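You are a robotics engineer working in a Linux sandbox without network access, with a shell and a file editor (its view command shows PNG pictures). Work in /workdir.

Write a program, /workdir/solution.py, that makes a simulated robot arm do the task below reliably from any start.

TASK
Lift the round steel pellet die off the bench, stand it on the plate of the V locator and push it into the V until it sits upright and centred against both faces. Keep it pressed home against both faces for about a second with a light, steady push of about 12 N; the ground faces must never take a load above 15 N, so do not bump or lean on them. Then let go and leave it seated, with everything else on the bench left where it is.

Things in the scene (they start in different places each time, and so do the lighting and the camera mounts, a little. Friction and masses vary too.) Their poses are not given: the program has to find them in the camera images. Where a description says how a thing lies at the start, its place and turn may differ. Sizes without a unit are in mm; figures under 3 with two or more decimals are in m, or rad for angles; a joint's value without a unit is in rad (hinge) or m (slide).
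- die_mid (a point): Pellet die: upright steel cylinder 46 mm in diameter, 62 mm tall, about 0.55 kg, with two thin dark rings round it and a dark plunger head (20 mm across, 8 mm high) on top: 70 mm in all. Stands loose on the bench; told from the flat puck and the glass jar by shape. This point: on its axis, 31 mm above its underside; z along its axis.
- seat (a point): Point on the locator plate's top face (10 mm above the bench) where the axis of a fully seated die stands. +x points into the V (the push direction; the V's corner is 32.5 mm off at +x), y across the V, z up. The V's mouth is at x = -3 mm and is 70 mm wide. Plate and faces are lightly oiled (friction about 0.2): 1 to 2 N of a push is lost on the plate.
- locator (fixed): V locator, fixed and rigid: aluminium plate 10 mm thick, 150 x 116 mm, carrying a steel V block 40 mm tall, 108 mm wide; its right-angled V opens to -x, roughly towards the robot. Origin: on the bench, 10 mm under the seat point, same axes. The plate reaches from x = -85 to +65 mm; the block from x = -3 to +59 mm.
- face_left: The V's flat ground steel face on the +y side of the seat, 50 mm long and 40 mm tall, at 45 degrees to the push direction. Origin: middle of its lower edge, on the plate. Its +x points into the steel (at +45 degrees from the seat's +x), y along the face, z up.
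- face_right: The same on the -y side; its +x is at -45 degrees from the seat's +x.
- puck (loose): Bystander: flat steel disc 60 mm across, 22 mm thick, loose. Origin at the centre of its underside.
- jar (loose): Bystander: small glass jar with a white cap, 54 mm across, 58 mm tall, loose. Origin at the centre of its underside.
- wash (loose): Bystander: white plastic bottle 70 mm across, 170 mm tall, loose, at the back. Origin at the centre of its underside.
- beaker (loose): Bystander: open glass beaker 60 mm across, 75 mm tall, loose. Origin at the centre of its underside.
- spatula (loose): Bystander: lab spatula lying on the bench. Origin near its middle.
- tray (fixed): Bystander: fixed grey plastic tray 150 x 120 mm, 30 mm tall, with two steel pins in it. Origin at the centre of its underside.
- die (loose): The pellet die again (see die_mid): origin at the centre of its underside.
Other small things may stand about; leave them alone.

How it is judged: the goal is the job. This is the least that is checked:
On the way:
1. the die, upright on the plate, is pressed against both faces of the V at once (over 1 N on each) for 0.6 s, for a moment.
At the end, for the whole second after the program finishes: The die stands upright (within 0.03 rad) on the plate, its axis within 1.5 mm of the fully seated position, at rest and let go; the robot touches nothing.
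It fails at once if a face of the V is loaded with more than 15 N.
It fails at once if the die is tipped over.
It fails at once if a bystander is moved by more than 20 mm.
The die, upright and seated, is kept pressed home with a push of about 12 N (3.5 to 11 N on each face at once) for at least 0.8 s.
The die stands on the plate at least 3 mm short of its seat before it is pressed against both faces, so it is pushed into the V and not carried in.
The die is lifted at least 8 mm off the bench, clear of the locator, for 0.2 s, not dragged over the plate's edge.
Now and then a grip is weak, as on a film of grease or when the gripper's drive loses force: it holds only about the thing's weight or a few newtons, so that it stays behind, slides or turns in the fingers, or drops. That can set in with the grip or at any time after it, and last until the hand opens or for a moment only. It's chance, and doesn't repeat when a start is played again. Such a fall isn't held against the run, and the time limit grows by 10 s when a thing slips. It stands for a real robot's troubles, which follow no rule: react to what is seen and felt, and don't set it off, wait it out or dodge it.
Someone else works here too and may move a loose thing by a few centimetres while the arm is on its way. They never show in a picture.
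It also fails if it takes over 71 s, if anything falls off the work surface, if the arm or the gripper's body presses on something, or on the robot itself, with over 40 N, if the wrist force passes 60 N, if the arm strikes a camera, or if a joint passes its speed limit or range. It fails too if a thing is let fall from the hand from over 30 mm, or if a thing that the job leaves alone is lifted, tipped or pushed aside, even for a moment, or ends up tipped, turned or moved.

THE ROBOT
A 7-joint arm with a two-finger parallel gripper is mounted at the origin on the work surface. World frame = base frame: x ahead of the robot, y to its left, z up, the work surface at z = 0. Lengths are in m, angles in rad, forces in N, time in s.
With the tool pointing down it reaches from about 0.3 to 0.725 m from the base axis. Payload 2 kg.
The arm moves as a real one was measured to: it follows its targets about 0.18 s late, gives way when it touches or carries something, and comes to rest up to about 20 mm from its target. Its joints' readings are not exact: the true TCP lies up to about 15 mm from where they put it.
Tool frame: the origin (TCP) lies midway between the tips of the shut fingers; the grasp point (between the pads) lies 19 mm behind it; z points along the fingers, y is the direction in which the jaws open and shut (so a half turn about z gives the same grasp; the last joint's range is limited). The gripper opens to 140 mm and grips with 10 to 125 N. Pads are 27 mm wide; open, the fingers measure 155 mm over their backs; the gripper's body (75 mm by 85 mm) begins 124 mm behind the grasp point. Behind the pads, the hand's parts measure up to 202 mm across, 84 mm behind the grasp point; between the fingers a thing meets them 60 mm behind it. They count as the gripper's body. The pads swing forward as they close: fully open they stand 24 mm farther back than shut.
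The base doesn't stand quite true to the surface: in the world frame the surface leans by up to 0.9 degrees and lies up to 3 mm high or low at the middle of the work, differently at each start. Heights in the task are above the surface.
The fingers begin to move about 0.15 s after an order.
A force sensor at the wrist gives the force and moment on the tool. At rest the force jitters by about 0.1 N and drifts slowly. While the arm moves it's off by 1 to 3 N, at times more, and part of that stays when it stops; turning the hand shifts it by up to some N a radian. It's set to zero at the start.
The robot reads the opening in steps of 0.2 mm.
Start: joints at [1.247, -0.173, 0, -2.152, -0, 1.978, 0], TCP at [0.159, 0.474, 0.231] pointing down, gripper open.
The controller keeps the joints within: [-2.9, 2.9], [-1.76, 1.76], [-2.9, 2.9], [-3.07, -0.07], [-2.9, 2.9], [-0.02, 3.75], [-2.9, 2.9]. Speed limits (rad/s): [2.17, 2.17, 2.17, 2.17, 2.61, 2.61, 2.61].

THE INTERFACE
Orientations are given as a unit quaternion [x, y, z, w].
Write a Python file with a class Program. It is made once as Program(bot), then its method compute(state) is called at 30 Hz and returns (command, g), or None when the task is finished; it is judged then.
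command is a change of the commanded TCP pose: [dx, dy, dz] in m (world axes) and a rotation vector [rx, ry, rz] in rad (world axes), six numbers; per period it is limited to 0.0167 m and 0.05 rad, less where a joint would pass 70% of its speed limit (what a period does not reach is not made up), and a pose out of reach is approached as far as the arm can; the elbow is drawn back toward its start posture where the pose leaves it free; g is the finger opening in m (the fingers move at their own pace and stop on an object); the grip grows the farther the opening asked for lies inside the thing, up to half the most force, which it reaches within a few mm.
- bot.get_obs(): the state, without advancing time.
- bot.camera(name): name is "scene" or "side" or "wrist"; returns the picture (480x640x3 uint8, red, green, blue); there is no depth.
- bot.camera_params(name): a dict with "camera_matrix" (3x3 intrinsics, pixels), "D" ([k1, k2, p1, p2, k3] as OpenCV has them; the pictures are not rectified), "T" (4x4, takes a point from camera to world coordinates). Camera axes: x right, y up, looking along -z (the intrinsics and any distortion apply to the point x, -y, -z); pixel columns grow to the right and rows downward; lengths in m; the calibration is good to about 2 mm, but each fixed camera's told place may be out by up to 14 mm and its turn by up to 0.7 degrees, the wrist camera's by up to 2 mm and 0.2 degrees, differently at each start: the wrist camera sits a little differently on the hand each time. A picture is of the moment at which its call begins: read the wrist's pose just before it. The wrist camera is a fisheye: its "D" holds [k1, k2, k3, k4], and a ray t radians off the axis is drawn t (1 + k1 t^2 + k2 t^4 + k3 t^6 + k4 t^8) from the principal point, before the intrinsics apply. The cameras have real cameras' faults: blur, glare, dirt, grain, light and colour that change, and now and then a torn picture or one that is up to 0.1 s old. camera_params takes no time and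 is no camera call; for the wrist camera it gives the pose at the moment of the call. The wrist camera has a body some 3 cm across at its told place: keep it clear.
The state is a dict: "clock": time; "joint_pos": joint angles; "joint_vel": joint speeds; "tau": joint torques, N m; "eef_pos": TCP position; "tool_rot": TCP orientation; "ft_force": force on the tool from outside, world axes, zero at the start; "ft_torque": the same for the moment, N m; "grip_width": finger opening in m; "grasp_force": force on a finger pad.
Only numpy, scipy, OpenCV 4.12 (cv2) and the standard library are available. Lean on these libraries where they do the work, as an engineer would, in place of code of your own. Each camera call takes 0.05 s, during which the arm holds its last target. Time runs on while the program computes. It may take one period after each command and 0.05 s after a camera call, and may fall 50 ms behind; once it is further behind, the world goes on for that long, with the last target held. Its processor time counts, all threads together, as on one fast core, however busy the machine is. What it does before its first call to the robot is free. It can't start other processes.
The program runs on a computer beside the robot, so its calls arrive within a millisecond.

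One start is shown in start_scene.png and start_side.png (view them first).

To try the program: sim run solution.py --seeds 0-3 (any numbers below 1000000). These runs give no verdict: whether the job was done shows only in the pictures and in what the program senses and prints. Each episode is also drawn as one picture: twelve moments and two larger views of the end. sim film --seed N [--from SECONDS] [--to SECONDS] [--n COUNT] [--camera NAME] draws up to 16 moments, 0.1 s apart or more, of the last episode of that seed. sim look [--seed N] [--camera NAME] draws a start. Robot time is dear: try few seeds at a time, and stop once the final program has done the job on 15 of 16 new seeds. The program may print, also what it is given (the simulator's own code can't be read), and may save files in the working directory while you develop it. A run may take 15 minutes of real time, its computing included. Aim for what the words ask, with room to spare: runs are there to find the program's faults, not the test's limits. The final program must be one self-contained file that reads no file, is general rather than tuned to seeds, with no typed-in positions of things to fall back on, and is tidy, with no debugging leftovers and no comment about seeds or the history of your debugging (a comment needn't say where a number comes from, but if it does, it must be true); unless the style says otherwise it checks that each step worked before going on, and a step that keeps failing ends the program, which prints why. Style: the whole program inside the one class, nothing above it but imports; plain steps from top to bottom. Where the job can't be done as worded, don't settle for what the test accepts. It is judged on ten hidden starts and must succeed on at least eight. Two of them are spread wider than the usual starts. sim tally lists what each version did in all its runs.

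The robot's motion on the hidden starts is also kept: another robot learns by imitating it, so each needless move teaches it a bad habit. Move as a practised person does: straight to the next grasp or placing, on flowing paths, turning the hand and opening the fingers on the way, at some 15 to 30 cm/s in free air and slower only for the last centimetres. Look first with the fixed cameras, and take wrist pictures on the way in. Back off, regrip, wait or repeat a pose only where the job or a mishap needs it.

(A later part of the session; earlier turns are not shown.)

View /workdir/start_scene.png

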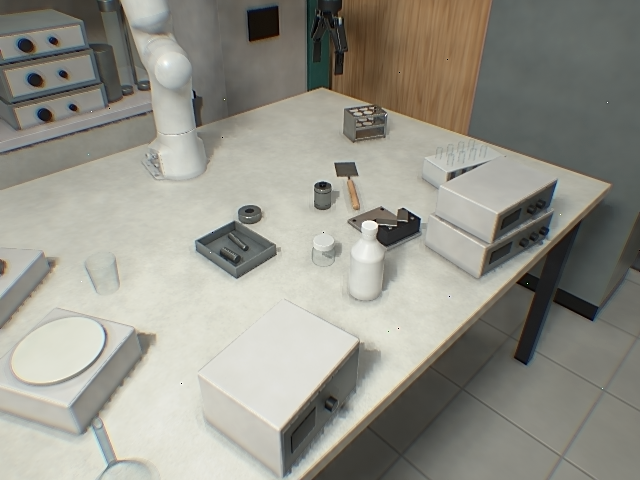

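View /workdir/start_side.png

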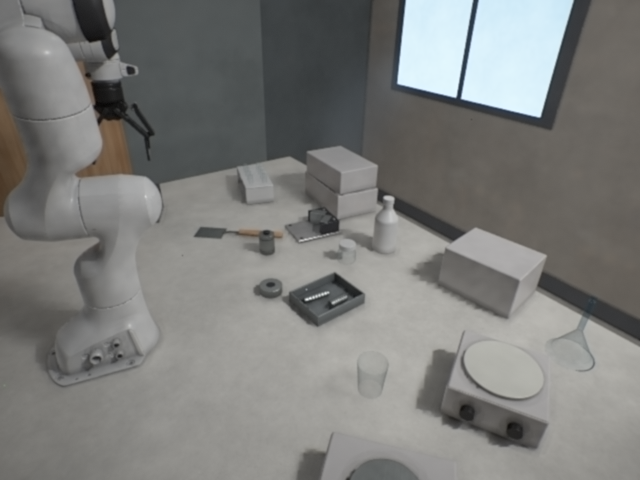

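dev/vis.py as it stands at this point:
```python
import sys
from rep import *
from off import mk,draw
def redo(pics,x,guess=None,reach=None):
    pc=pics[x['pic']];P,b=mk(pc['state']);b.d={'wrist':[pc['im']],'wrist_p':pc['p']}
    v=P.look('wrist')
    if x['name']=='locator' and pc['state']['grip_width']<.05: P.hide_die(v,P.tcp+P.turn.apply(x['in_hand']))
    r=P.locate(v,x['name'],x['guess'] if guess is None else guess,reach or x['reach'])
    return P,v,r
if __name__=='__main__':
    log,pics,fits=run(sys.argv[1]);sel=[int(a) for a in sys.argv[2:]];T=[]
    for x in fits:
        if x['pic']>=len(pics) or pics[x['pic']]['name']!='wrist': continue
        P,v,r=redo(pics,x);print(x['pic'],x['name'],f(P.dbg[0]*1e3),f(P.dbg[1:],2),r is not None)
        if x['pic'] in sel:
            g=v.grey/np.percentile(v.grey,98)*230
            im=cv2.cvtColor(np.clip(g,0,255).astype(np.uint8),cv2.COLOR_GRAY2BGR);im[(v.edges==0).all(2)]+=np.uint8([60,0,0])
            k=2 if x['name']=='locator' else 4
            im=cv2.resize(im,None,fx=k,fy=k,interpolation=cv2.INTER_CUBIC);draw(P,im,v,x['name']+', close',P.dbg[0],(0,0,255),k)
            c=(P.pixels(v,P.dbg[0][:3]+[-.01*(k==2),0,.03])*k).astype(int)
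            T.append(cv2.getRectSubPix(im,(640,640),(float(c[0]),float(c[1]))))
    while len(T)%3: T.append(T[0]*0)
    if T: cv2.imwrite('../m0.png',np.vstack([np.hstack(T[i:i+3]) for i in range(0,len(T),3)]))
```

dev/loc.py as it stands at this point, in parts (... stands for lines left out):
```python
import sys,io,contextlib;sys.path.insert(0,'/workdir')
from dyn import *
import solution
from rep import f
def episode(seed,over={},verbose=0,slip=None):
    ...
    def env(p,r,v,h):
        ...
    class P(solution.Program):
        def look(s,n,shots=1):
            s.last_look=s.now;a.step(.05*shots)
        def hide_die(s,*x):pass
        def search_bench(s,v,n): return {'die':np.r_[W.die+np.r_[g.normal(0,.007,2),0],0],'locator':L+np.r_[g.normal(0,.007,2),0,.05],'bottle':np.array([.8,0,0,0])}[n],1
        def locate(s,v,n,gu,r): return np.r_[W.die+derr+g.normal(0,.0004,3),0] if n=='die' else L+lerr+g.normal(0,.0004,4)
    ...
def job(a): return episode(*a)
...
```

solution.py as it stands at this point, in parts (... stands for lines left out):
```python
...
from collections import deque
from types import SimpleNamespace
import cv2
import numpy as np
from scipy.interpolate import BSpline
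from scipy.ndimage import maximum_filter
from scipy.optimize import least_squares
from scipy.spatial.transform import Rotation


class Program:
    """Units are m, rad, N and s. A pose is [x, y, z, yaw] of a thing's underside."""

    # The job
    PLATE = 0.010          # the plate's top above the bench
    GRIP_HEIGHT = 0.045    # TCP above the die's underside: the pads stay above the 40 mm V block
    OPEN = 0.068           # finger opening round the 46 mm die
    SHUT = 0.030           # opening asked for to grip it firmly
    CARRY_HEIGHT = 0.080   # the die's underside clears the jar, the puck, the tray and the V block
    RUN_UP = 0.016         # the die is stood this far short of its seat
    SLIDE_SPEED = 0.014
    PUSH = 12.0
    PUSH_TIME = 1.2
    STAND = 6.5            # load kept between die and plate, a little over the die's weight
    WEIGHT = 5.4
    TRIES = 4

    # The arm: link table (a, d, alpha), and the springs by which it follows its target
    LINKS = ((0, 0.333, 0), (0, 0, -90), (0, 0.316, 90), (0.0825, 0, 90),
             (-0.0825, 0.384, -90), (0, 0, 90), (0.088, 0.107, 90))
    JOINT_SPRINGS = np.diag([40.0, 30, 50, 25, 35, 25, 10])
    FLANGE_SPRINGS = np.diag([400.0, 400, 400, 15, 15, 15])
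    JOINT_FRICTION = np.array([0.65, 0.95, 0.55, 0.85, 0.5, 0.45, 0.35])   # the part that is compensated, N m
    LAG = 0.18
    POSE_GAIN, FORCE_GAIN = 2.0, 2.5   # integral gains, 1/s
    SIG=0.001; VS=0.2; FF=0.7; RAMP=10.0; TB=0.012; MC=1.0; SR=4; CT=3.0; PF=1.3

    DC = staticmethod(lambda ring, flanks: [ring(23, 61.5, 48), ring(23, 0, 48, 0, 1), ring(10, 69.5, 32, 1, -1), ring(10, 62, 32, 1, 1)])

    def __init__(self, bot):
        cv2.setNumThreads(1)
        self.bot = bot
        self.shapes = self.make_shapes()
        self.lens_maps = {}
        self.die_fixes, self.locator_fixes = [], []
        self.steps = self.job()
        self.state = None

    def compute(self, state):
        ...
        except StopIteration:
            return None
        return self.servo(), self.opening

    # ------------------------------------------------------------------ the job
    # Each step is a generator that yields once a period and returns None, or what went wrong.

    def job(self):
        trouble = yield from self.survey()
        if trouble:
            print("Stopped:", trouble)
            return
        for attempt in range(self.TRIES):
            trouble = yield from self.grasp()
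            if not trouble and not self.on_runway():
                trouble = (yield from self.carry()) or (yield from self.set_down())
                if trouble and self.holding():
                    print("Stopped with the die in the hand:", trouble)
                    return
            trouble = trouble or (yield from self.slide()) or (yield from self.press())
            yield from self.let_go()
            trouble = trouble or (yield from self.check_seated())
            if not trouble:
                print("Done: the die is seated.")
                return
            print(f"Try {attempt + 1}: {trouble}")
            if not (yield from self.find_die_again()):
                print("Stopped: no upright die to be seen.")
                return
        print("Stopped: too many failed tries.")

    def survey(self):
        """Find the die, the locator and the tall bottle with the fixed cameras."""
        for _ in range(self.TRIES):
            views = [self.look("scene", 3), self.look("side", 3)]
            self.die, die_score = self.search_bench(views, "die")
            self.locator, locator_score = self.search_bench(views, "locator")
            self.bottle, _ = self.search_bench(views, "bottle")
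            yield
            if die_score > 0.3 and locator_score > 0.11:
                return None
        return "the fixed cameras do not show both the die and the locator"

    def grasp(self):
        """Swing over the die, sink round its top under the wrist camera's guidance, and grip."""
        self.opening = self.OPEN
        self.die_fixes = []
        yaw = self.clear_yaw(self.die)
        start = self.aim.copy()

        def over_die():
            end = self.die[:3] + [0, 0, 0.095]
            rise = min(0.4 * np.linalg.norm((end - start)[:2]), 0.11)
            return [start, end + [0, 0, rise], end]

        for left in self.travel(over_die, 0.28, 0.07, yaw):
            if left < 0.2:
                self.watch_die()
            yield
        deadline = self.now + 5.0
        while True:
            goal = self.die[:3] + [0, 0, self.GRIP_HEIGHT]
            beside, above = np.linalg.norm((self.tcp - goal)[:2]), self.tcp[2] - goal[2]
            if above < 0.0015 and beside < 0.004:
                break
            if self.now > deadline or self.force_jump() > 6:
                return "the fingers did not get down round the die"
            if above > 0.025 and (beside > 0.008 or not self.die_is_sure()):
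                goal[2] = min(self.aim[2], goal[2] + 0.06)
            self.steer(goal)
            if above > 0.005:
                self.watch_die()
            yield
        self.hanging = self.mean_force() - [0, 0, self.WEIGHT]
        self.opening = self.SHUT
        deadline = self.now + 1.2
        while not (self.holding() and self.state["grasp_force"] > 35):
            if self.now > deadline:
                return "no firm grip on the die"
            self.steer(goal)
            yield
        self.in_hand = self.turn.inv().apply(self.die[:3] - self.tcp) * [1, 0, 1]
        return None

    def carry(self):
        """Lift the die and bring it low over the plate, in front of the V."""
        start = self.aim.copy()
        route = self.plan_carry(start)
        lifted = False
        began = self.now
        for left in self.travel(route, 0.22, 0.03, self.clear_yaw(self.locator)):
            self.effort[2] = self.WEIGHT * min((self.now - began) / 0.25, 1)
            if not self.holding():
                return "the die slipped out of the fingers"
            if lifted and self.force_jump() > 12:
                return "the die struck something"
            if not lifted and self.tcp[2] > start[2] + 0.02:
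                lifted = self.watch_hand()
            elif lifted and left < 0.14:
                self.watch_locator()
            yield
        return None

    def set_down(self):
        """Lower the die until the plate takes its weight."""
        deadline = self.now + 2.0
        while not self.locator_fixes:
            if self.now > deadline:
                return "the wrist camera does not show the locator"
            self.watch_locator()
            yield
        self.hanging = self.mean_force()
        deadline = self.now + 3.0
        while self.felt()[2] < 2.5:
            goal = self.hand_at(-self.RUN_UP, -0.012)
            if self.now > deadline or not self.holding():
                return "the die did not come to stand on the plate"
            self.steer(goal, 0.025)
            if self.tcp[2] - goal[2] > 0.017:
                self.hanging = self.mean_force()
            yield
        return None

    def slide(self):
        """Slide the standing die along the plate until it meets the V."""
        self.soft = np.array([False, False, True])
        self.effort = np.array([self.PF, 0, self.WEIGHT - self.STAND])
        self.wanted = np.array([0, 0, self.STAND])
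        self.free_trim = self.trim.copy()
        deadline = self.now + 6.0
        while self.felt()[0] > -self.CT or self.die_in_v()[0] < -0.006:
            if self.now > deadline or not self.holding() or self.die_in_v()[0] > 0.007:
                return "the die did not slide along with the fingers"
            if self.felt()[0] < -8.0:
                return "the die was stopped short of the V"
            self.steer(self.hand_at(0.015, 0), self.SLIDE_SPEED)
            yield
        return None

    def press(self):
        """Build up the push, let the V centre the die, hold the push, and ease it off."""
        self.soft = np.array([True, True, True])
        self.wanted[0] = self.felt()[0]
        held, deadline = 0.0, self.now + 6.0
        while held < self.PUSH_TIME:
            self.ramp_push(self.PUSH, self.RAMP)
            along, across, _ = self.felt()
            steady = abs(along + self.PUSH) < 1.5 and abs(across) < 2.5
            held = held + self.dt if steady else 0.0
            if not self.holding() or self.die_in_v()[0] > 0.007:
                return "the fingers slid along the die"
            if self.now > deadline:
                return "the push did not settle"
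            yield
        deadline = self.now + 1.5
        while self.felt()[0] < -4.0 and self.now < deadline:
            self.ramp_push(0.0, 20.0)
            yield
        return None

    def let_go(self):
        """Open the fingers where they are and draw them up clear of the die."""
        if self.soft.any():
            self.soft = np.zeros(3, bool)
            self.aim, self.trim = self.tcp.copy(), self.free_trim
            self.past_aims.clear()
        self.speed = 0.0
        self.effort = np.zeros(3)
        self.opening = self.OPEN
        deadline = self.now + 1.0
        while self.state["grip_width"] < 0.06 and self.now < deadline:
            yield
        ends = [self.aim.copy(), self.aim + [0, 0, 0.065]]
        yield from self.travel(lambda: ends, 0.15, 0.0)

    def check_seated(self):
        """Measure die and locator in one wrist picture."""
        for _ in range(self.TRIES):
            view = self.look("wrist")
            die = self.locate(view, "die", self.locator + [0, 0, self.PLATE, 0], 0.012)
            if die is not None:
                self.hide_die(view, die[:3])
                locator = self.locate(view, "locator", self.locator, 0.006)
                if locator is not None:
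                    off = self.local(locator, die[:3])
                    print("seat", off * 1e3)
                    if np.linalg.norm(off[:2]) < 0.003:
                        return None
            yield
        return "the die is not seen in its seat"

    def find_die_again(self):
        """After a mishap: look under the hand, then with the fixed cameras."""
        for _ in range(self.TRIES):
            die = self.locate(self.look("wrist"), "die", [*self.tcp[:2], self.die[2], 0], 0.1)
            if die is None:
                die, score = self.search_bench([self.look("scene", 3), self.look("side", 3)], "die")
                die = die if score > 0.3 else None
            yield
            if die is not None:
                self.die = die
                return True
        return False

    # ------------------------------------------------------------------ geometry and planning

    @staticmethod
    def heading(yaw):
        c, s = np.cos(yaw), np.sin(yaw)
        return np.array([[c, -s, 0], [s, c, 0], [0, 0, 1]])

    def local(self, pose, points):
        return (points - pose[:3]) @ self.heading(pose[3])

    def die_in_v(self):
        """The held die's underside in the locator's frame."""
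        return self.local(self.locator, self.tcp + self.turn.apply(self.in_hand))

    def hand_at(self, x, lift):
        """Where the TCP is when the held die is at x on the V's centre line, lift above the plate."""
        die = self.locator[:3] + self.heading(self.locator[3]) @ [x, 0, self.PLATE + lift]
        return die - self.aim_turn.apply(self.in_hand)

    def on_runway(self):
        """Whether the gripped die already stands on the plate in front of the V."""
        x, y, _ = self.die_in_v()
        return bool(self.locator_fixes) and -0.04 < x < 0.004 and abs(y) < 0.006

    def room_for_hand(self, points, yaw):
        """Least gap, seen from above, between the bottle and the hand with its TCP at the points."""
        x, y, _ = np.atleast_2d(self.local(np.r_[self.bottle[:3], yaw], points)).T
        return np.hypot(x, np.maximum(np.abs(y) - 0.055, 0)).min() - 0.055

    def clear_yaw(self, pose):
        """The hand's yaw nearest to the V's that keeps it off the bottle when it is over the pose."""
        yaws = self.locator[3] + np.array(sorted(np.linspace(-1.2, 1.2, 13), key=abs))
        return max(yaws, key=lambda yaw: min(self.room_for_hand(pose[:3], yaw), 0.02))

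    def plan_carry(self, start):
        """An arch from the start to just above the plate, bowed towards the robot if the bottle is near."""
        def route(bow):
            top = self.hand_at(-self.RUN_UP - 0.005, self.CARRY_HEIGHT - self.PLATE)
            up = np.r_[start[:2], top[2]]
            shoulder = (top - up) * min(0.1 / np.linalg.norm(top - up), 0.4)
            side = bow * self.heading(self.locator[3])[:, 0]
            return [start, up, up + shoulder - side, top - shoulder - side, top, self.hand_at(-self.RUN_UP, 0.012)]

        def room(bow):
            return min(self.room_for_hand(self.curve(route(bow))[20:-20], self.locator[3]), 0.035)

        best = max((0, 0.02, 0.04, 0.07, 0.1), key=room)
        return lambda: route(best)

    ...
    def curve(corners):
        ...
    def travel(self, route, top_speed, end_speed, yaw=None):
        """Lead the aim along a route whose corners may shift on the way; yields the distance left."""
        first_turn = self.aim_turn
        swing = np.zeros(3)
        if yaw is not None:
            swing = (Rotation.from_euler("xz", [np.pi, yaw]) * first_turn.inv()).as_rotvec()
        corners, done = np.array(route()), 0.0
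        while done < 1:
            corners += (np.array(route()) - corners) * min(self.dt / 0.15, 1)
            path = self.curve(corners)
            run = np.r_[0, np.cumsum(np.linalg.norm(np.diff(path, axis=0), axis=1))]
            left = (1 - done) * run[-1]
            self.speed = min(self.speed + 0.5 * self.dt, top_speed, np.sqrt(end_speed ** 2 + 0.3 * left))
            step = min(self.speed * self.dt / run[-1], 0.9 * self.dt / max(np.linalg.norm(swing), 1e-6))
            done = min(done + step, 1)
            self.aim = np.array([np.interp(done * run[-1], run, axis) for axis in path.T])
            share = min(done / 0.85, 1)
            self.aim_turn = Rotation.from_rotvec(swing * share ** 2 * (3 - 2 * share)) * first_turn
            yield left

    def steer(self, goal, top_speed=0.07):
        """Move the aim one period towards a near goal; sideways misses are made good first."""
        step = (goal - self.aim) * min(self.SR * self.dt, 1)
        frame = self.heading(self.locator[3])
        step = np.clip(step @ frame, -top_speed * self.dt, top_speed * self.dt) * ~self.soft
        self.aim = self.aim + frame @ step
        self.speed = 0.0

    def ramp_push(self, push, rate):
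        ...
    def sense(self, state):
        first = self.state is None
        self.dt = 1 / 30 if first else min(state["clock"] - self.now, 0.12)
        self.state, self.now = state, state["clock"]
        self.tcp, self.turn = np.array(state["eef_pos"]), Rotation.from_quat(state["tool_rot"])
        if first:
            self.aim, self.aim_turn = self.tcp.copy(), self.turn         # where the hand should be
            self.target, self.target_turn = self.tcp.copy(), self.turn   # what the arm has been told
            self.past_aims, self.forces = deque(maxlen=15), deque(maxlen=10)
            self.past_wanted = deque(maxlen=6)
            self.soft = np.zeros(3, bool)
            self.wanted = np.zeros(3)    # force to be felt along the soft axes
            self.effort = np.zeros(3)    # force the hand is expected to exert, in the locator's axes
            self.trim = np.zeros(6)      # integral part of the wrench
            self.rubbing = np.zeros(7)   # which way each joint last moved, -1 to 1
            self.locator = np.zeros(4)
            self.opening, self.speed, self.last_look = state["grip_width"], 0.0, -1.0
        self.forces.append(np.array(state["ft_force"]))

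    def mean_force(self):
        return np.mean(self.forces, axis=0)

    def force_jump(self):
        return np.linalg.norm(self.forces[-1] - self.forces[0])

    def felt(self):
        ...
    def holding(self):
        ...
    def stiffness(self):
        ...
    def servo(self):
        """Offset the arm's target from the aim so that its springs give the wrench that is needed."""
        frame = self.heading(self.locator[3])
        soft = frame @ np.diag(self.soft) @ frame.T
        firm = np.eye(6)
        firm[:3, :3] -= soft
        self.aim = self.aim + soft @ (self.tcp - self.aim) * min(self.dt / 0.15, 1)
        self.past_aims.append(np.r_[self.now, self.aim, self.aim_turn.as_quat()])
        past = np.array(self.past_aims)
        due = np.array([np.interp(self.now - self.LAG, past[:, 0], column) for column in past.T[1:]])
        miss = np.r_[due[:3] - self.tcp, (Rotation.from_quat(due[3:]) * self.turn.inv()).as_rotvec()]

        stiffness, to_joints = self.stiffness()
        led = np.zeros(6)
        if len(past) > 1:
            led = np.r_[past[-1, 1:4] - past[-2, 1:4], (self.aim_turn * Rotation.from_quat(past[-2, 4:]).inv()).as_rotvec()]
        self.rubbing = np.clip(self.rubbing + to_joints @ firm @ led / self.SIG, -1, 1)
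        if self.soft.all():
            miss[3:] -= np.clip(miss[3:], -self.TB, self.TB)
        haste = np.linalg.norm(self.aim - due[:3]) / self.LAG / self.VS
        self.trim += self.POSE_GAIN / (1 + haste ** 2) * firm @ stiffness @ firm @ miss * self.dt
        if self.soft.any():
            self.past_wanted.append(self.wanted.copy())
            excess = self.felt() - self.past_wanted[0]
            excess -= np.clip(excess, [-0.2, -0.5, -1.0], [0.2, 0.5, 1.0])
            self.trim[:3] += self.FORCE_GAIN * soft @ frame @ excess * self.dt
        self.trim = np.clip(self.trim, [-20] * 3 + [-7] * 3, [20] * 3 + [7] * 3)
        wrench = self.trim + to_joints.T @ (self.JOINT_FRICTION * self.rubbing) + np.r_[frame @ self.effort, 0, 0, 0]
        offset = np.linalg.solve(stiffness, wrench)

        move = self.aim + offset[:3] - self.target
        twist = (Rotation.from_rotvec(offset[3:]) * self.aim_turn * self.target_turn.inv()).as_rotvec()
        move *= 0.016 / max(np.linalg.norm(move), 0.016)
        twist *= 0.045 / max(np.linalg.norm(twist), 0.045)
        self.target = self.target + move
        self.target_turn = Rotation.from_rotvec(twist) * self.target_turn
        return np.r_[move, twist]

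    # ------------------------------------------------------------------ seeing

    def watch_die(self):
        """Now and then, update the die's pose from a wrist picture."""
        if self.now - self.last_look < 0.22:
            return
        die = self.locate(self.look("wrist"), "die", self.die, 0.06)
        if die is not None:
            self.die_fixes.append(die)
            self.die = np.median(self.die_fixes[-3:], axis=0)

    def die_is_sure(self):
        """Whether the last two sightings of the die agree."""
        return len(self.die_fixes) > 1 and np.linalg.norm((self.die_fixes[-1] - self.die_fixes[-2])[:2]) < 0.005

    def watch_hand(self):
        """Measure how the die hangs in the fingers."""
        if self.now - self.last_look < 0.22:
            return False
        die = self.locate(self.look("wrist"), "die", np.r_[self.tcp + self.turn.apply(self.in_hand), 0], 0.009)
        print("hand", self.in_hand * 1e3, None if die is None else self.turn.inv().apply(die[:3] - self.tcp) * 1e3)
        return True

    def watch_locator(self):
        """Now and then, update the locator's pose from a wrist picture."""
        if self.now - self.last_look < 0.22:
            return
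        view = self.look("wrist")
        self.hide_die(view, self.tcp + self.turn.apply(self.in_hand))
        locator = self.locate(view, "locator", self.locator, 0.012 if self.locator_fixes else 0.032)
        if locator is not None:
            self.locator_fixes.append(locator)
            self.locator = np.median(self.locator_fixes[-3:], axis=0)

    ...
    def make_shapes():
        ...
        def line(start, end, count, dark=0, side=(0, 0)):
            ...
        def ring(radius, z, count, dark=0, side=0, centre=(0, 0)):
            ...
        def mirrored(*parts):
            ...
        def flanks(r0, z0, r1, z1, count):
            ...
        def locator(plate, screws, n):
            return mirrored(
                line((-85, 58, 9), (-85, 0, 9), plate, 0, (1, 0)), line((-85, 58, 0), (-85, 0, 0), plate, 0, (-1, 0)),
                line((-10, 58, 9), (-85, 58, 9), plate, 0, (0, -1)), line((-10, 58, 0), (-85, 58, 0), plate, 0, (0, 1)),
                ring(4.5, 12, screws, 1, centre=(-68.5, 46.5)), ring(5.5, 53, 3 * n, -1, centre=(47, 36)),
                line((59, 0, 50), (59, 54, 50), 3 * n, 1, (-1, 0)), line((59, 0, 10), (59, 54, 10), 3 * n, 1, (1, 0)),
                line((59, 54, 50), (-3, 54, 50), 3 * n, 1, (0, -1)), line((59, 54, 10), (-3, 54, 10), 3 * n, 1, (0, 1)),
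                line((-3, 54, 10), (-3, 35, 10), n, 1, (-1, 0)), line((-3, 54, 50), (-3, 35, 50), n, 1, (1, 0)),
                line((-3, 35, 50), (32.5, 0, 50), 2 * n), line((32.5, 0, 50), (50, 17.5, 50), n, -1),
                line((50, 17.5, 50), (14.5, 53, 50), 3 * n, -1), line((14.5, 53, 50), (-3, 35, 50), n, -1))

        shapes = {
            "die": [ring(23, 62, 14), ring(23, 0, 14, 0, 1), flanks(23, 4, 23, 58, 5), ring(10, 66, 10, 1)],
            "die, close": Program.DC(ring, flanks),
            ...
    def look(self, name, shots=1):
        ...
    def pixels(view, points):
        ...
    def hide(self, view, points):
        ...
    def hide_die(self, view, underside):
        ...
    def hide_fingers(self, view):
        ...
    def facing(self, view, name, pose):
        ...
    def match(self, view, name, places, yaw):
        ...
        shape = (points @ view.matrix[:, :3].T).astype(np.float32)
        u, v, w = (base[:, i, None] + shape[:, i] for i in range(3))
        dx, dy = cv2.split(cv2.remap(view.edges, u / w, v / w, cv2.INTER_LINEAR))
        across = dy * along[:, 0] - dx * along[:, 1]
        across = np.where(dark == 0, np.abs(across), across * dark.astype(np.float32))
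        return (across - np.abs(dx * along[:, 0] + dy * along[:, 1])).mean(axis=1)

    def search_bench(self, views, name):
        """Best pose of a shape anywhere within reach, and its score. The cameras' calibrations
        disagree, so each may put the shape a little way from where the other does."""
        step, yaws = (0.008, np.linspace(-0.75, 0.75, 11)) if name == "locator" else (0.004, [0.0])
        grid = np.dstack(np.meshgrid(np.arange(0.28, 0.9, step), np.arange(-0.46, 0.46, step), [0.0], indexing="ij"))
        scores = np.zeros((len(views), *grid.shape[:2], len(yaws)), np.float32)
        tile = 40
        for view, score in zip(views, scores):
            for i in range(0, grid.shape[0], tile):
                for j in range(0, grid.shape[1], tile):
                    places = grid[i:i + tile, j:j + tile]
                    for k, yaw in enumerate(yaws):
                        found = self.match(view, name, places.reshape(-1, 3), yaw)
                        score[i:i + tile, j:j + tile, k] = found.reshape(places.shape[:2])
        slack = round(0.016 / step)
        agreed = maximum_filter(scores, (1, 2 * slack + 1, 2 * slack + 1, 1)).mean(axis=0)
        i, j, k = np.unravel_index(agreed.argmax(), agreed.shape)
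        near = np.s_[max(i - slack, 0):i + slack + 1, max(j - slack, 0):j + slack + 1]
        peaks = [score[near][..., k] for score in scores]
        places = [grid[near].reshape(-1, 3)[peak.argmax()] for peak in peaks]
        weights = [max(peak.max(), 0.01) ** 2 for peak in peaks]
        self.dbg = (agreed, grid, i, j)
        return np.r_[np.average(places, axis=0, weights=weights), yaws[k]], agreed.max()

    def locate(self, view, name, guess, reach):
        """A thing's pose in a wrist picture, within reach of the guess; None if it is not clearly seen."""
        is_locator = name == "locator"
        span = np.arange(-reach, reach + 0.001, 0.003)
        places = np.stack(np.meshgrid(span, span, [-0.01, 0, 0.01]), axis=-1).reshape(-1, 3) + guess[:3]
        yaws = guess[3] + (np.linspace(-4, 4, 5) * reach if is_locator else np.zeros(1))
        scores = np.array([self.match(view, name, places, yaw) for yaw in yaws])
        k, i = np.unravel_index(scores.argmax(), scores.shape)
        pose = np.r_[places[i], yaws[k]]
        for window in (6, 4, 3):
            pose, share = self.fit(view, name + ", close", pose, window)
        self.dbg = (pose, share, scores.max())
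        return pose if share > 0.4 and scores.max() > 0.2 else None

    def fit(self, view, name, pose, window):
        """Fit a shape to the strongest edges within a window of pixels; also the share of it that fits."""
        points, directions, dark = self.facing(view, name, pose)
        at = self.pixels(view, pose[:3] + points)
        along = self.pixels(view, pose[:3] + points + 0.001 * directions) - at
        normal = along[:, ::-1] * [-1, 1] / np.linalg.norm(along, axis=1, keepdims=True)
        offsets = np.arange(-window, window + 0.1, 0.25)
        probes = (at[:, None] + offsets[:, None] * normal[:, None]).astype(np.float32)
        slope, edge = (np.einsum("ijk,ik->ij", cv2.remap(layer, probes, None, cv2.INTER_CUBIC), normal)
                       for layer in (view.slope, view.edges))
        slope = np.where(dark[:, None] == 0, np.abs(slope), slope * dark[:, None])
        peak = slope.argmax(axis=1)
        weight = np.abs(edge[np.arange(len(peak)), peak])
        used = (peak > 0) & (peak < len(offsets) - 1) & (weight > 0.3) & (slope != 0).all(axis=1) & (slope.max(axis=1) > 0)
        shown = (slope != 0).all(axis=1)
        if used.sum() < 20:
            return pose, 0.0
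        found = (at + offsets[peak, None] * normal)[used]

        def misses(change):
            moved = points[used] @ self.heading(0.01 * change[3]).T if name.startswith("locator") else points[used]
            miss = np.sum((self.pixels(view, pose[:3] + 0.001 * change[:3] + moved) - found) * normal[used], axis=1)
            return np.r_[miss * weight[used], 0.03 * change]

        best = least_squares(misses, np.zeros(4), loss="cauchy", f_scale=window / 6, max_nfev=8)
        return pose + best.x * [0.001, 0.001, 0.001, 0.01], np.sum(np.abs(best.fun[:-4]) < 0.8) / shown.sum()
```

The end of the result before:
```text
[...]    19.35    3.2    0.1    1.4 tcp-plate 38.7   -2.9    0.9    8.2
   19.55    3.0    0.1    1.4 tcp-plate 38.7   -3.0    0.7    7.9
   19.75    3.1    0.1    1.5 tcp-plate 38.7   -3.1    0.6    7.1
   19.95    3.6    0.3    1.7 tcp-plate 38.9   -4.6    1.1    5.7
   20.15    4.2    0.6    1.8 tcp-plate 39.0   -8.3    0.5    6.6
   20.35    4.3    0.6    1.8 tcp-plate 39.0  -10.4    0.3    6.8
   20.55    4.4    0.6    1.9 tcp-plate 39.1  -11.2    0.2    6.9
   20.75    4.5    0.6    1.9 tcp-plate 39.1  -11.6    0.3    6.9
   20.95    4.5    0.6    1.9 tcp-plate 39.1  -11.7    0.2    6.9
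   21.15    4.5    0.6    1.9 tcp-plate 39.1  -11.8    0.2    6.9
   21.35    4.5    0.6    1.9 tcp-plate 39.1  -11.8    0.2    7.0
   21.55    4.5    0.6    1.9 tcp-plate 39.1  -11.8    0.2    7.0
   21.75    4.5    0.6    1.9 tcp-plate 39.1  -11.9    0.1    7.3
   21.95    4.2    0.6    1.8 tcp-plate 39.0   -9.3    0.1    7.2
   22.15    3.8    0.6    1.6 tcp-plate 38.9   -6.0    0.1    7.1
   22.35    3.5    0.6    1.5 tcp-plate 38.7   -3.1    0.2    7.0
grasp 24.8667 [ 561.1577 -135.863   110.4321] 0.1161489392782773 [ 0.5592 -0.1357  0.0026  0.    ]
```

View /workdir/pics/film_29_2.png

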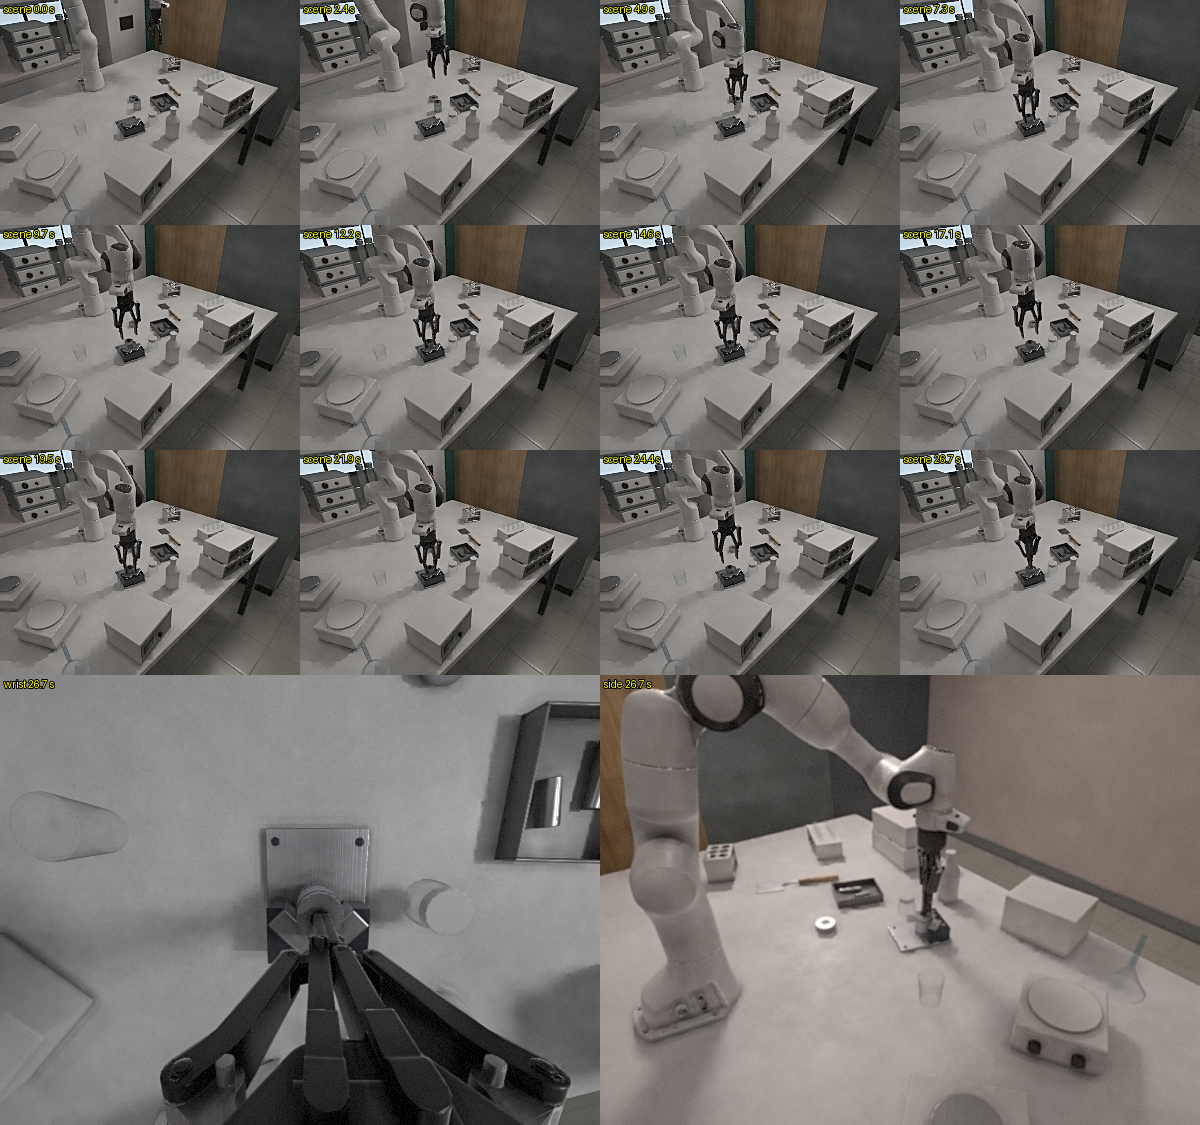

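```bash
cd /workdir/dev; cat > cal.py <<'E'
import sys
from vis import *
from solution import Program
def truth(s):
    log,pics,fits=run(s)
    hold=[i for i,l in enumerate(log) if .04<l['grip_width']<.045]
    if not hold: return None
    i=hold[0];zg=log[i+1]['eef_pos'][2]
    st=[l for l in log[i+30:] if .04<l['grip_width']<.045 and l['felt'][2]>4.5 and abs(l['inv'][0])<.03 and abs(l['inv'][1])<.01][3:10]
    lf=[x for x in fits if x['name']=='locator' and x['res'] is not None]
    if not st or not lf: return None
    lz=np.median([x['res'][2] for x in lf[-3:]])
    z=zg-(np.mean([l['eef_pos'][2] for l in st])-lz-.01)
    pre=[x for x in fits if x['name']=='die' and x['t']<log[i]['clock'] and x['res'] is not None][-4:]
    post=[(x,y) for x in fits for y in lf if x['name']=='die' and y['pic']==x['pic']][-1:]
    return z,pre,post,pics
V={
'old':lambda ring,fl:[ring(23, 61.5, 48), ring(23, 0, 48, 0, 1), ring(10, 69.5, 32, 1, -1), ring(10, 62, 32, 1, 1)],
'fil':lambda ring,fl:[ring(22.8, 60, 64,0,-1), ring(22.8, 2, 48, 0, 1), ring(10, 69, 24, 1, -1), ring(10, 62, 24, 1, 1)],
'fil+flank':lambda ring,fl:[ring(22.8, 60, 64,0,-1), ring(22.8, 2, 48, 0, 1), ring(10, 69, 24, 1, -1), ring(10, 62, 24, 1, 1),fl(22.6,10,22.6,58,6)],
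'fil noplung':lambda ring,fl:[ring(22.8, 60, 64,0,-1), ring(22.8, 2, 48, 0, 1)],
'fil signed':lambda ring,fl:[ring(22.8, 60, 64,0,-1), ring(22.8, 2, 48, 1, 1), ring(10, 69, 24, 1, -1), ring(10, 62, 24, 1, 1)],
'top only':lambda ring,fl:[ring(22.8, 60, 64,0,-1), ring(10, 69, 24, 1, -1), ring(10, 62, 24, 1, 1)],
'ring':lambda ring,fl:[ring(22.8, 60, 64,0,-1), ring(22.8, 2, 48, 1, 1), ring(10, 69, 24, 1, -1), ring(10, 62, 24, 1, 1),ring(23,46,32,1,1),ring(23,56,32,-1,1)],
}
if __name__=='__main__':
  D={s:truth(s) for s in sys.argv[1:]};D={s:d for s,d in D.items() if d}
  for n,dc in V.items():
    Program.DC=staticmethod(dc);out=[];ms=[]
    for s,(z,pre,post,pics) in D.items():
        e=[(redo(pics,x)[0].dbg[0][2]-z)*1e3 for x in pre];ms.append(np.median(e[-3:]));out.append(f(e,1,4))
    print(f'{n:12s} mean {np.mean(ms):.1f} sd {np.std(ms):.1f} |',' |'.join(out) if len(D)<6 else f(ms,1,4))
E
python3 cal.py 0 1 2 5; sim film --seed 1 --camera wrist --from 4.2 --to 4.5 --n 2
```

```text
old          mean -6.5 sd 1.5 | -6.1 -7.2 -5.8 -5.8 |-5.2 -5.1 -5.1 -6.3 |-9.5 -10.0 -8.5 -7.6
fil          mean -1.4 sd 1.9 | -1.5 -2.3 -1.1 -1.1 |-0.1  0.7  0.8 -0.1 |-4.2 -5.1 -3.9 -3.5
fil+flank    mean -1.5 sd 1.6 | -0.9 -2.0 -1.1 -0.7 |-0.6  0.2  0.3 -1.0 |-3.6 -4.3 -3.6 -3.0
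fil noplung  mean -1.3 sd 1.7 | -1.8 -2.3 -1.1 -0.8 | 0.1  0.7  0.9 -0.3 |-3.8 -5.0 -3.5 -3.2
fil signed   mean -1.4 sd 1.8 | -1.6 -2.3 -1.1 -1.1 |-0.1  0.7  0.8 -0.1 |-4.1 -4.7 -3.6 -3.3
top only     mean -1.7 sd 1.9 | -1.7 -2.5 -1.9 -1.3 |-1.4  0.7  0.9 -2.1 |-5.8 -5.1 -4.0 -3.9
ring         mean -1.1 sd 1.5 | -1.5 -2.2 -0.8 -0.8 |-0.2  0.5  0.6 -0.2 |-3.0 -3.7 -3.0 -2.5
picture: /workdir/dev/pics/part_0_1.png
```

```bash
cd /workdir; python3 - <<'E'
s=open('solution.py').read()
def rep(a,b):
    global s
    assert s.count(a)==1,(s.count(a),a); s=s.replace(a,b)
def between(a,b,new):
    global s
    i=s.index(a);j=s.index(b,i);s=s[:i]+new+s[j:]
between('    # The job\n','    # The arm','''    # The job
    PLATE = 0.010          # the plate's top above the bench
    WEIGHT = 5.4           # of the die
    OPEN = 0.068           # finger opening round the 46 mm die
    SHUT = 0.030           # opening asked for to grip it firmly
    GRIP_HEIGHT = 0.049    # TCP above the die's underside: the pads must pass over the 40 mm V block
    HOVER = 0.105          # TCP above the die's underside when the fingers are well clear of it
    CARRY_HEIGHT = 0.080   # the die's underside clears the jar, the puck, the tray and the V block
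    RUN_UP = 0.018         # the die is stood this far short of its seat
    SLIDE_SPEED = 0.016
    STAND = 7.5            # load kept between die and plate, so that the push does not tip the die
    PUSH = 12.0
    PUSH_TIME = 1.1
    TRIES = 4

''')
between('    SIG=0.001','    def __init__','\n')
between('    def job(self):','    # ------------------------------------------------------------------ geometry','''    def job(self):
        trouble = yield from self.survey()
        if trouble:
            print("Stopped:", trouble)
            return
        for attempt in range(1, self.TRIES + 1):
            trouble = yield from self.grasp()
            if not trouble and not self.on_runway():
                trouble = (yield from self.carry()) or (yield from self.set_down())
                if trouble and self.holding():
                    print("Stopped with the die in the hand:", trouble)
                    return
            trouble = trouble or (yield from self.slide()) or (yield from self.press())
            yield from self.let_go()
            if not trouble:
                yield from self.rise()
                trouble = yield from self.check_seated()
            if not trouble:
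                print("Done: the die is seated.")
                return
            print(f"Try {attempt}: {trouble}")
            if not (yield from self.find_die_again()):
                print("Stopped: no upright die to be seen.")
                return
        print("Stopped: too many failed tries.")

    def survey(self):
        """Find the die, the locator and the tall bottle with the fixed cameras."""
        for _ in range(self.TRIES):
            views = [self.look("scene", 3), self.look("side", 3)]
            self.die, die_score = self.search_bench(views, "die")
            self.locator, locator_score = self.search_bench(views, "locator")
            self.bottle, _ = self.search_bench(views, "bottle")
            self.die_at_survey = self.die
            yield
            if die_score > 0.3 and locator_score > 0.11:
                return None
        return "the fixed cameras do not show both the die and the locator"

    def grasp(self):
        """Swing over the die, sink round its top under the wrist camera's guidance, and grip."""
        self.opening = self.OPEN
        if np.linalg.norm((self.die[:3] - self.tcp)[:2]) > 0.014:
            if self.tcp[2] < self.die[2] + self.HOVER - 0.02:
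                yield from self.rise()
            start = self.aim.copy()

            def swoop():
                end = self.die[:3] + [0, 0, self.HOVER]
                return [start, end + [0, 0, min(0.4 * np.linalg.norm((end - start)[:2]), 0.11)], end]

            for left in self.travel(swoop, 0.28, 0.06, self.clear_yaw(self.die)):
                if left < 0.36:
                    self.watch_die()
                yield
        deadline = self.now + 5.0
        while True:
            goal = self.die[:3] + [0, 0, self.GRIP_HEIGHT]
            beside, above = np.linalg.norm((self.tcp - goal)[:2]), self.tcp[2] - goal[2]
            if -0.004 < above < 0.0015 and beside < 0.004:
                break
            if self.now > deadline or self.force_jump() > 6:
                return "the fingers did not get down round the die"
            if above > 0.025 and (beside > 0.008 or not self.die_is_sure()):
                goal[2] = self.die[2] + self.HOVER - 0.015
            self.steer(goal, 0.07)
            if above > 0.005:
                self.watch_die()
            yield
        self.hanging = self.earlier_force() - [0, 0, self.WEIGHT]
        self.opening = self.SHUT
        deadline = self.now + 1.0
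        while not (self.holding() and self.state["grasp_force"] > 35):
            if self.now > deadline:
                return "no firm grip on the die"
            self.steer(goal, 0.07)
            yield
        self.in_hand = self.turn.inv().apply(self.die[:3] - self.tcp) * [1, 0, 1]
        return None

    def carry(self):
        """Lift the die and bring it over the plate, in front of the V."""
        began, floor = self.now, self.tcp[2]
        for left in self.travel(self.plan_carry(), 0.22, 0.04, self.clear_yaw(self.locator)):
            self.effort[2] = self.WEIGHT * min((self.now - began) / 0.2, 1)
            if not self.holding():
                return "the die slipped out of the fingers"
            if self.now > began + 1.0 and self.force_jump() > 12:
                return "the die struck something"
            if left < 0.24 and self.tcp[2] > floor + 0.02:
                self.watch_locator()
            deadline = self.now + 2.0
            while left < 0.045 and not self.locator_fixes:
                if self.now > deadline:
                    return "the wrist camera does not show the locator"
                self.speed = 0.0
                self.watch_locator()
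                yield
            yield
        return None

    def set_down(self):
        """Lower the die until the plate takes its weight."""
        deadline = self.now + 3.0
        while True:
            self.hanging = self.earlier_force()
            if not self.holding():
                return "the die slipped out of the fingers"
            if self.felt()[2] > 3.0:
                return None
            if self.now > deadline:
                return "the die did not come to stand on the plate"
            gap = self.die_in_v()[2] - self.PLATE
            self.steer(self.hand_at(-self.RUN_UP, -0.015), np.clip(2.5 * gap, 0.018, 0.04))
            if gap > 0.012:
                self.watch_locator()
            yield

    def slide(self):
        """Slide the standing die along the plate until it meets the V."""
        self.soft = np.array([False, False, True])
        self.wanted = np.array([0, 0, self.STAND])
        self.effort = np.array([0.2 * self.STAND, 0, self.WEIGHT - self.STAND])
        self.past_wanted.clear()
        self.free_trim = self.trim.copy()
        deadline = self.now + 6.0
        while self.felt()[0] > -3.3 or self.die_in_v()[0] < -0.006:
            if not self.holding() or self.die_in_v()[0] > 0.009:
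                return "the die did not slide along with the fingers"
            if self.felt()[2] > 3.0 and not 0.0405 < self.grip_height() < 0.057:
                return "the fingers are too high or too low on the die"
            if self.now > deadline or self.felt()[0] < -8.0:
                return "the die was stopped short of the V"
            self.steer(self.hand_at(0.02, 0), self.SLIDE_SPEED)
            yield
        return None

    def press(self):
        """Build up the push, let the V centre the die, hold the push, and ease it off."""
        self.soft = np.array([True, True, True])
        self.wanted[0] = self.felt()[0]
        self.past_wanted.clear()
        held, farthest, deadline = 0.0, 0.009, self.now + 6.0
        while held < self.PUSH_TIME:
            self.ramp_push(self.PUSH, 10.0)
            along, across, _ = self.felt()
            steady = abs(along + self.PUSH) < 1.5 and abs(across) < 2.5
            held = held + self.dt if steady else 0.0
            if steady:
                farthest = min(farthest, self.die_in_v()[0] + 0.003)
            if not self.holding() or self.die_in_v()[0] > farthest or self.grip_height() < 0.04:
                return "the fingers slid on the die"
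            if self.now > deadline:
                return "the push did not settle"
            yield
        deadline = self.now + 1.5
        while self.felt()[0] < -4.0 and self.now < deadline:
            self.ramp_push(0.0, 20.0)
            yield
        return None

    def let_go(self):
        """Stop pushing and open the fingers where they are."""
        if self.soft.any():
            self.soft = np.zeros(3, bool)
            self.aim, self.trim = self.tcp.copy(), self.free_trim
            self.past_aims.clear()
        self.speed, self.effort, self.opening = 0.0, np.zeros(3), self.OPEN
        deadline = self.now + 1.0
        while self.state["grip_width"] < self.OPEN - 0.005 and self.now < deadline:
            yield

    def rise(self):
        """Draw the fingers straight up, clear of the die."""
        ends = [self.aim.copy(), self.aim + [0, 0, self.HOVER - self.GRIP_HEIGHT]]
        yield from self.travel(lambda: ends, 0.15, 0.0)

    def check_seated(self):
        """Measure the locator and the die on it in one and the same wrist picture."""
        for _ in range(self.TRIES):
            view = self.look("wrist")
            seat = self.locator + [0, 0, self.PLATE, 0]
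            bare = SimpleNamespace(eye=view.eye, matrix=view.matrix, slope=view.slope.copy(), edges=view.edges.copy())
            self.hide_die(bare, seat[:3])
            locator = self.locate(bare, "locator", self.locator, 0.006)
            if locator is not None:
                die = self.locate(view, "die", locator + [0, 0, self.PLATE, 0], 0.012, level=True)
                if die is not None:
                    print("seat", self.local(locator, die[:3]) * 1e3)
                if die is not None and np.linalg.norm((die - locator)[:2]) < 0.003:
                    return None
            yield
        return "the die is not seen in its seat"

    def find_die_again(self):
        """After a mishap: look under the hand, and failing that from higher up and with the fixed cameras."""
        for attempt in range(self.TRIES):
            deadline = self.now + 0.8
            while np.abs(self.state["joint_vel"]).max() > 0.1 and self.now < deadline:
                yield
            die = self.locate(self.look("wrist"), "die", np.r_[self.tcp[:2], self.die[2], 0], 0.12)
            self.die_fixes = [] if die is None else [die]
            if die is None and attempt > 0:
                die, score = self.search_bench([self.look("scene", 3), self.look("side", 3)], "die")
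                die = die if score > 0.33 else None
            yield
            if die is not None:
                self.die = self.on_plate(die)
                return True
            if attempt < 2:
                yield from self.rise()
        return False

''')
between('    def on_runway','    def clear_yaw','''    def grip_height(self):
        """Height of the TCP over the plate."""
        return self.tcp[2] - self.locator[2] - self.PLATE

    def on_plate(self, die):
        """The die's pose, put at the plate's better known height if that is where it stands."""
        x, y, _ = self.local(self.locator, die[:3])
        if self.locator_fixes and -0.08 < x < 0.01 and abs(y) < 0.053:
            return np.r_[die[:2], self.locator[2] + self.PLATE, 0]
        return die

    def on_runway(self):
        """Whether the gripped die already stands on the plate in front of the V."""
        x, y, _ = self.die_in_v()
        return bool(self.locator_fixes) and -0.06 < x < 0.005 and abs(y) < 0.006 + 0.3 * abs(x)

    def room_for_hand(self, points, yaw):
        """Least gap, seen from above, between the bottle and the hand with its TCP at the points. The bottle
        is taken to be both where the fixed cameras put it and as far off that as the die proved to be."""
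        gaps = []
        for bottle in (self.bottle, self.bottle + self.die - self.die_at_survey):
            x, y, _ = np.atleast_2d(self.local(np.r_[bottle[:3], yaw], points)).T
            gaps.append(np.hypot(x, np.maximum(np.abs(y) - 0.055, 0)).min() - 0.055)
        return min(gaps)

''')
rep('''    def plan_carry(self, start):
        """An arch from the start to just above the plate, bowed towards the robot if the bottle is near."""
''','''    def plan_carry(self):
        """An arch from here to just above the plate, bowed towards the robot if the bottle is near."""
        start = self.aim.copy()

''')
rep('self.hand_at(-self.RUN_UP, 0.012)]','self.hand_at(-self.RUN_UP, 0.02)]')
rep('min(self.dt / 0.15, 1)\n            path','min(self.dt / 0.2, 1)\n            path')
rep('def steer(self, goal, top_speed=0.07):\n        """Move the aim one period towards a near goal; sideways misses are made good first."""','def steer(self, goal, top_speed):\n        """Move the aim one period towards a near goal."""')
rep('self.SR *','4 *');rep('self.FF *','0.7 *');rep('/ self.SIG','/ 0.001');rep('-self.TB, self.TB','-0.012, 0.012');rep('/ self.VS','/ 0.2')
rep('deque(maxlen=15), deque(maxlen=10)','deque(maxlen=15), deque(maxlen=14)')
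between('    def mean_force','    def felt','''    def earlier_force(self):
        """The wrist force of about a third of a second ago."""
        return np.median(list(self.forces)[:8], axis=0)

    def force_jump(self):
        return np.linalg.norm(self.forces[-1] - self.earlier_force())

''')
between('    def watch_die','    def die_is_sure','''    def watch_die(self):
        """Now and then, update the die's pose from a wrist picture."""
        if self.now - self.last_look < 0.22:
            return
        die = self.locate(self.look("wrist"), "die", self.die, 0.06 if self.die_fixes else 0.09)
        if die is not None:
            self.die_fixes.append(die)
            self.die = self.on_plate(np.median(self.die_fixes[-3:], axis=0))

''')
between('    def watch_hand','    def watch_locator','')
rep('0.012 if self.locator_fixes else 0.032','0.018 if self.locator_fixes else 0.045')
rep('Program.DC(ring, flanks)','''[ring(22.8, 60, 64, 0, -1), ring(22.8, 2, 48, 0, 1), flanks(22.6, 10, 22.6, 58, 6),
                           ring(10, 69, 24, 1, -1), ring(10, 62, 24, 1, 1)]''')
between('    def search_bench','        slack =','''    def scan(self, view, name, grid, yaws, tile):
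        """Scores for every place of a grid and every yaw, worked out tile by tile."""
        scores = np.zeros((*grid.shape[:3], len(yaws)), np.float32)
        for i in range(0, grid.shape[0], tile):
            for j in range(0, grid.shape[1], tile):
                part = np.s_[i:i + tile, j:j + tile]
                for k, yaw in enumerate(yaws):
                    scores[part][..., k] = self.match(view, name, grid[part].reshape(-1, 3), yaw).reshape(grid[part].shape[:3])
        return scores

    def search_bench(self, views, name):
        """Best pose of a shape anywhere within reach, and its score. The cameras' calibrations
        disagree, so each may put the shape a little way from where the other does."""
        step, yaws = (0.008, np.linspace(-0.75, 0.75, 11)) if name == "locator" else (0.004, [0.0])
        grid = np.stack(np.meshgrid(np.arange(0.28, 0.9, step), np.arange(-0.46, 0.46, step), [0.0]), axis=-1)
        scores = np.array([self.scan(view, name, grid, yaws, 40)[:, :, 0] for view in views])
''')
rep('        self.dbg = (agreed, grid, i, j)\n','        self.dbg = (agreed, grid[:, :, 0], i, j)\n')
between('    def locate','        points, directions, dark = self.facing(view, name, pose)\n        at','''    def locate(self, view, name, guess, reach, level=False):
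        """A thing's pose in a wrist picture, within reach of the guess; None if it is not clearly seen.
        With level set, the guess's height is known to be right."""
        span = np.arange(-reach, reach + 0.001, 0.003)
        grid = np.stack(np.meshgrid(span, span, [0] if level else [-0.01, 0, 0.01]), axis=-1) + guess[:3]
        yaws = guess[3] + np.linspace(-2.5, 2.5, 5) * reach if name == "locator" else [0.0]
        scores = self.scan(view, name, grid, yaws, 24)
        best = np.unravel_index(scores.argmax(), scores.shape)
        pose = np.r_[grid[best[:3]], yaws[best[3]]]
        for window in (6, 4, 3):
            pose, share = self.fit(view, name + ", close", pose, window, level)
        self.dbg = (pose, share, scores.max())
        clear = share > 0.45 and scores.max() > (0.2 if name == "locator" else 0.3)
        return pose if clear and abs(pose[2] - guess[2]) < 0.025 else None

    def fit(self, view, name, pose, window, level):
        """Fit a shape to the strongest edges within a window of pixels; also the share of it that fits."""
''')
rep('''        def misses(change):
''','''        units = np.array([0.001, 0.001, 0 if level else 0.001, 0.01])

        def misses(change):
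''')
rep('self.heading(0.01 * change[3]).T','self.heading(units[3] * change[3]).T');rep('0.001 * change[:3] + moved','units[:3] * change[:3] + moved');rep('best.x * [0.001, 0.001, 0.001, 0.01]','best.x * units')
open('solution.py','w').write(s)
s=open('dev/wrap.txt').read()
s=s.replace('guess,reach):','guess,reach,level=False):').replace('name,guess,reach)\n','name,guess,reach,level)\n').replace('reach=reach,','reach=reach,level=level,')
open('dev/wrap.txt','w').write(s)
s=open('dev/vis.py').read()
s=s.replace("reach or x['reach'])","reach or x['reach'],x.get('level',False))").replace("im[(v.edges==0).all(2)]+=np.uint8([60,0,0])","im[(v.edges==0).all(2)&(g<190),0]+=60")
open('dev/vis.py','w').write(s)
s=open('dev/loc.py').read()
s=s.replace("def locate(s,v,n,gu,r)","def locate(s,v,n,gu,r,level=0)").replace("a.step(.05*shots)","a.step(.05*shots);return solution.SimpleNamespace(eye=0,matrix=0,slope=np.zeros(1),edges=np.zeros(1))")
open('dev/loc.py','w').write(s)
E
cd dev; python3 loc.py "{}"; for s in 0 2; do python3 vis.py $s | head -22; done
```

```text
{}
0 T 14.0 grasp 3.8 carry 2.3 set_d 1.0 slide 1.5 press 2.9 let_g 0.2 rise 0.9 |grasp -1.3 -1.0 48.1 |end  0.2  0.0  9.6 |peak 7.2 held 1.6 tilt 0.009 N 7.9 zmax 91 
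1 T 13.2 grasp 3.4 carry 1.9 set_d 0.7 slide 1.6 press 3.1 let_g 0.2 rise 0.9 |grasp -0.7  0.4 50.1 |end -0.0  0.2  9.5 |peak 7.0 held 2.3 tilt 0.011 N 7.2 zmax 92 
2 T 13.6 grasp 3.8 carry 2.0 set_d 0.8 slide 1.4 press 3.0 let_g 0.2 rise 0.9 |grasp -0.3 -0.1 48.4 |end  0.1 -0.0  9.6 |peak 7.0 held 1.9 tilt 0.006 N 7.3 zmax 91 
3 T 13.6 grasp 3.7 carry 1.9 set_d 0.8 slide 1.7 press 3.0 let_g 0.2 rise 0.9 |grasp -0.8 -2.0 48.8 |end  0.1  0.1  9.6 |peak 7.1 held 2.4 tilt 0.013 N 7.3 zmax 88 
4 T 13.8 grasp 3.5 carry 1.5 set_d 0.9 slide 1.5 press 3.9 let_g 0.2 rise 0.9 |grasp  0.7 -0.2 47.1 |end  0.1  0.1  9.6 |peak 7.3 held 3.1 tilt 0.012 N 8.1 zmax 90 
5 T 14.3 grasp 3.9 carry 2.5 set_d 1.0 slide 1.5 press 2.9 let_g 0.2 rise 0.9 |grasp -0.8  0.0 47.5 |end  0.1  0.0  9.5 |peak 6.1 held 2.1 tilt 0.009 N 9.2 zmax 92 
6 T 16.5 grasp 4.0 carry 2.8 set_d 1.0 slide 1.7 press 4.5 let_g 0.2 rise 0.9 |grasp  0.3 -3.7 46.9 |end  0.2  0.1  9.6 |peak 10.1 held 4.3 tilt 0.014 N 7.5 zmax 91 
7 T 13.4 grasp 3.9 carry 2.1 set_d 0.8 slide 1.4 press 2.7 let_g 0.2 rise 0.9 |grasp  0.4 -2.4 48.8 |end  0.2  0.0  9.6 |peak 7.9 held 1.8 tilt 0.006 N 7.2 zmax 91 
6 die  433.4  -12.5   27.4    0.0   0.33   0.12 False
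7 die  443.9  -40.0   10.0    0.0   0.00   0.03 False
8 die  518.9    5.0  -10.0    0.0   0.00   0.17 False
9 die  513.3    5.7    1.6    0.0   0.91   0.49 True
10 die  511.6    6.9    4.2    0.0   0.86   0.55 True
11 die  511.0    8.0    3.3    0.0   0.82   0.44 True
12 die  510.7    8.7    4.9    0.0   0.76   0.38 True
13 die  510.7    8.7    4.0    0.0   0.77   0.39 True
14 die  510.5    8.7    4.8    0.0   0.76   0.37 True
15 die  510.5    9.2    5.1    0.0   0.71   0.39 True
16 die  516.4    8.6    0.0    0.0   0.39   0.25 False
17 locator  581.6 -323.0    8.7 -385.7   0.64   0.22 True
18 locator  593.9 -361.8  -81.9 -390.7   0.52   0.17 False
19 locator  582.0 -325.8    4.7 -386.6   0.50   0.26 True
20 locator  581.8 -324.9    6.7 -378.2   0.63   0.32 True
21 locator  581.4 -324.4    7.5 -387.6   0.54   0.28 True
22 die  580.0 -323.2   16.5    0.0   0.82   0.44 True
22 locator  581.1 -325.4    7.0 -385.6   0.60   0.51 True
23 die  580.0 -323.3   16.5    0.0   0.79   0.37 True
24 die  579.9 -323.3   17.0    0.0   0.80   0.44 True
25 die  580.0 -323.3   16.5    0.0   0.81   0.43 True
6 die  443.2   19.9   10.6    0.0   0.74   0.55 True
7 die  382.6    7.3   53.7    0.0   0.20   0.14 False
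8 die  445.4   75.8   -9.9    0.0   0.00   0.09 False
9 die  462.8    6.6    3.0    0.0   0.88   0.41 True
10 die  462.2    6.8    4.2    0.0   0.65   0.60 True
11 die  462.7    7.5    2.5    0.0   0.61   0.56 True
12 die  462.5    8.0    1.6    0.0   0.70   0.49 True
13 die  462.1    8.3    2.4    0.0   0.66   0.48 True
14 die  461.8    8.7    3.0    0.0   0.66   0.49 True
15 die  461.9    8.6   29.7    0.0   0.66   0.27 False
16 locator  557.2 -136.8   -2.8 -339.2   0.73   0.24 True
17 locator  553.9 -132.8   16.2 -360.8   0.75   0.17 False
18 locator  556.3 -135.1    3.9 -338.5   0.75   0.36 True
19 locator  555.8 -134.6    5.8 -333.4   0.84   0.37 True
20 locator  555.8 -134.0    5.9 -335.4   0.77   0.34 True
21 die  542.9 -128.8   10.7    0.0   0.59   0.45 True
22 die  545.1 -129.4    5.1    0.0   0.56   0.35 True
23 die  545.2 -129.0    5.8    0.0   0.51   0.38 True
24 die  544.2 -128.7    7.3    0.0   0.53   0.32 True
25 die  543.5 -127.9   10.2    0.0   0.53   0.28 False
26 die  542.6 -127.5   11.9    0.0   0.48   0.29 False
27 die  556.1 -134.7   13.4    0.0   0.65   0.40 True
```

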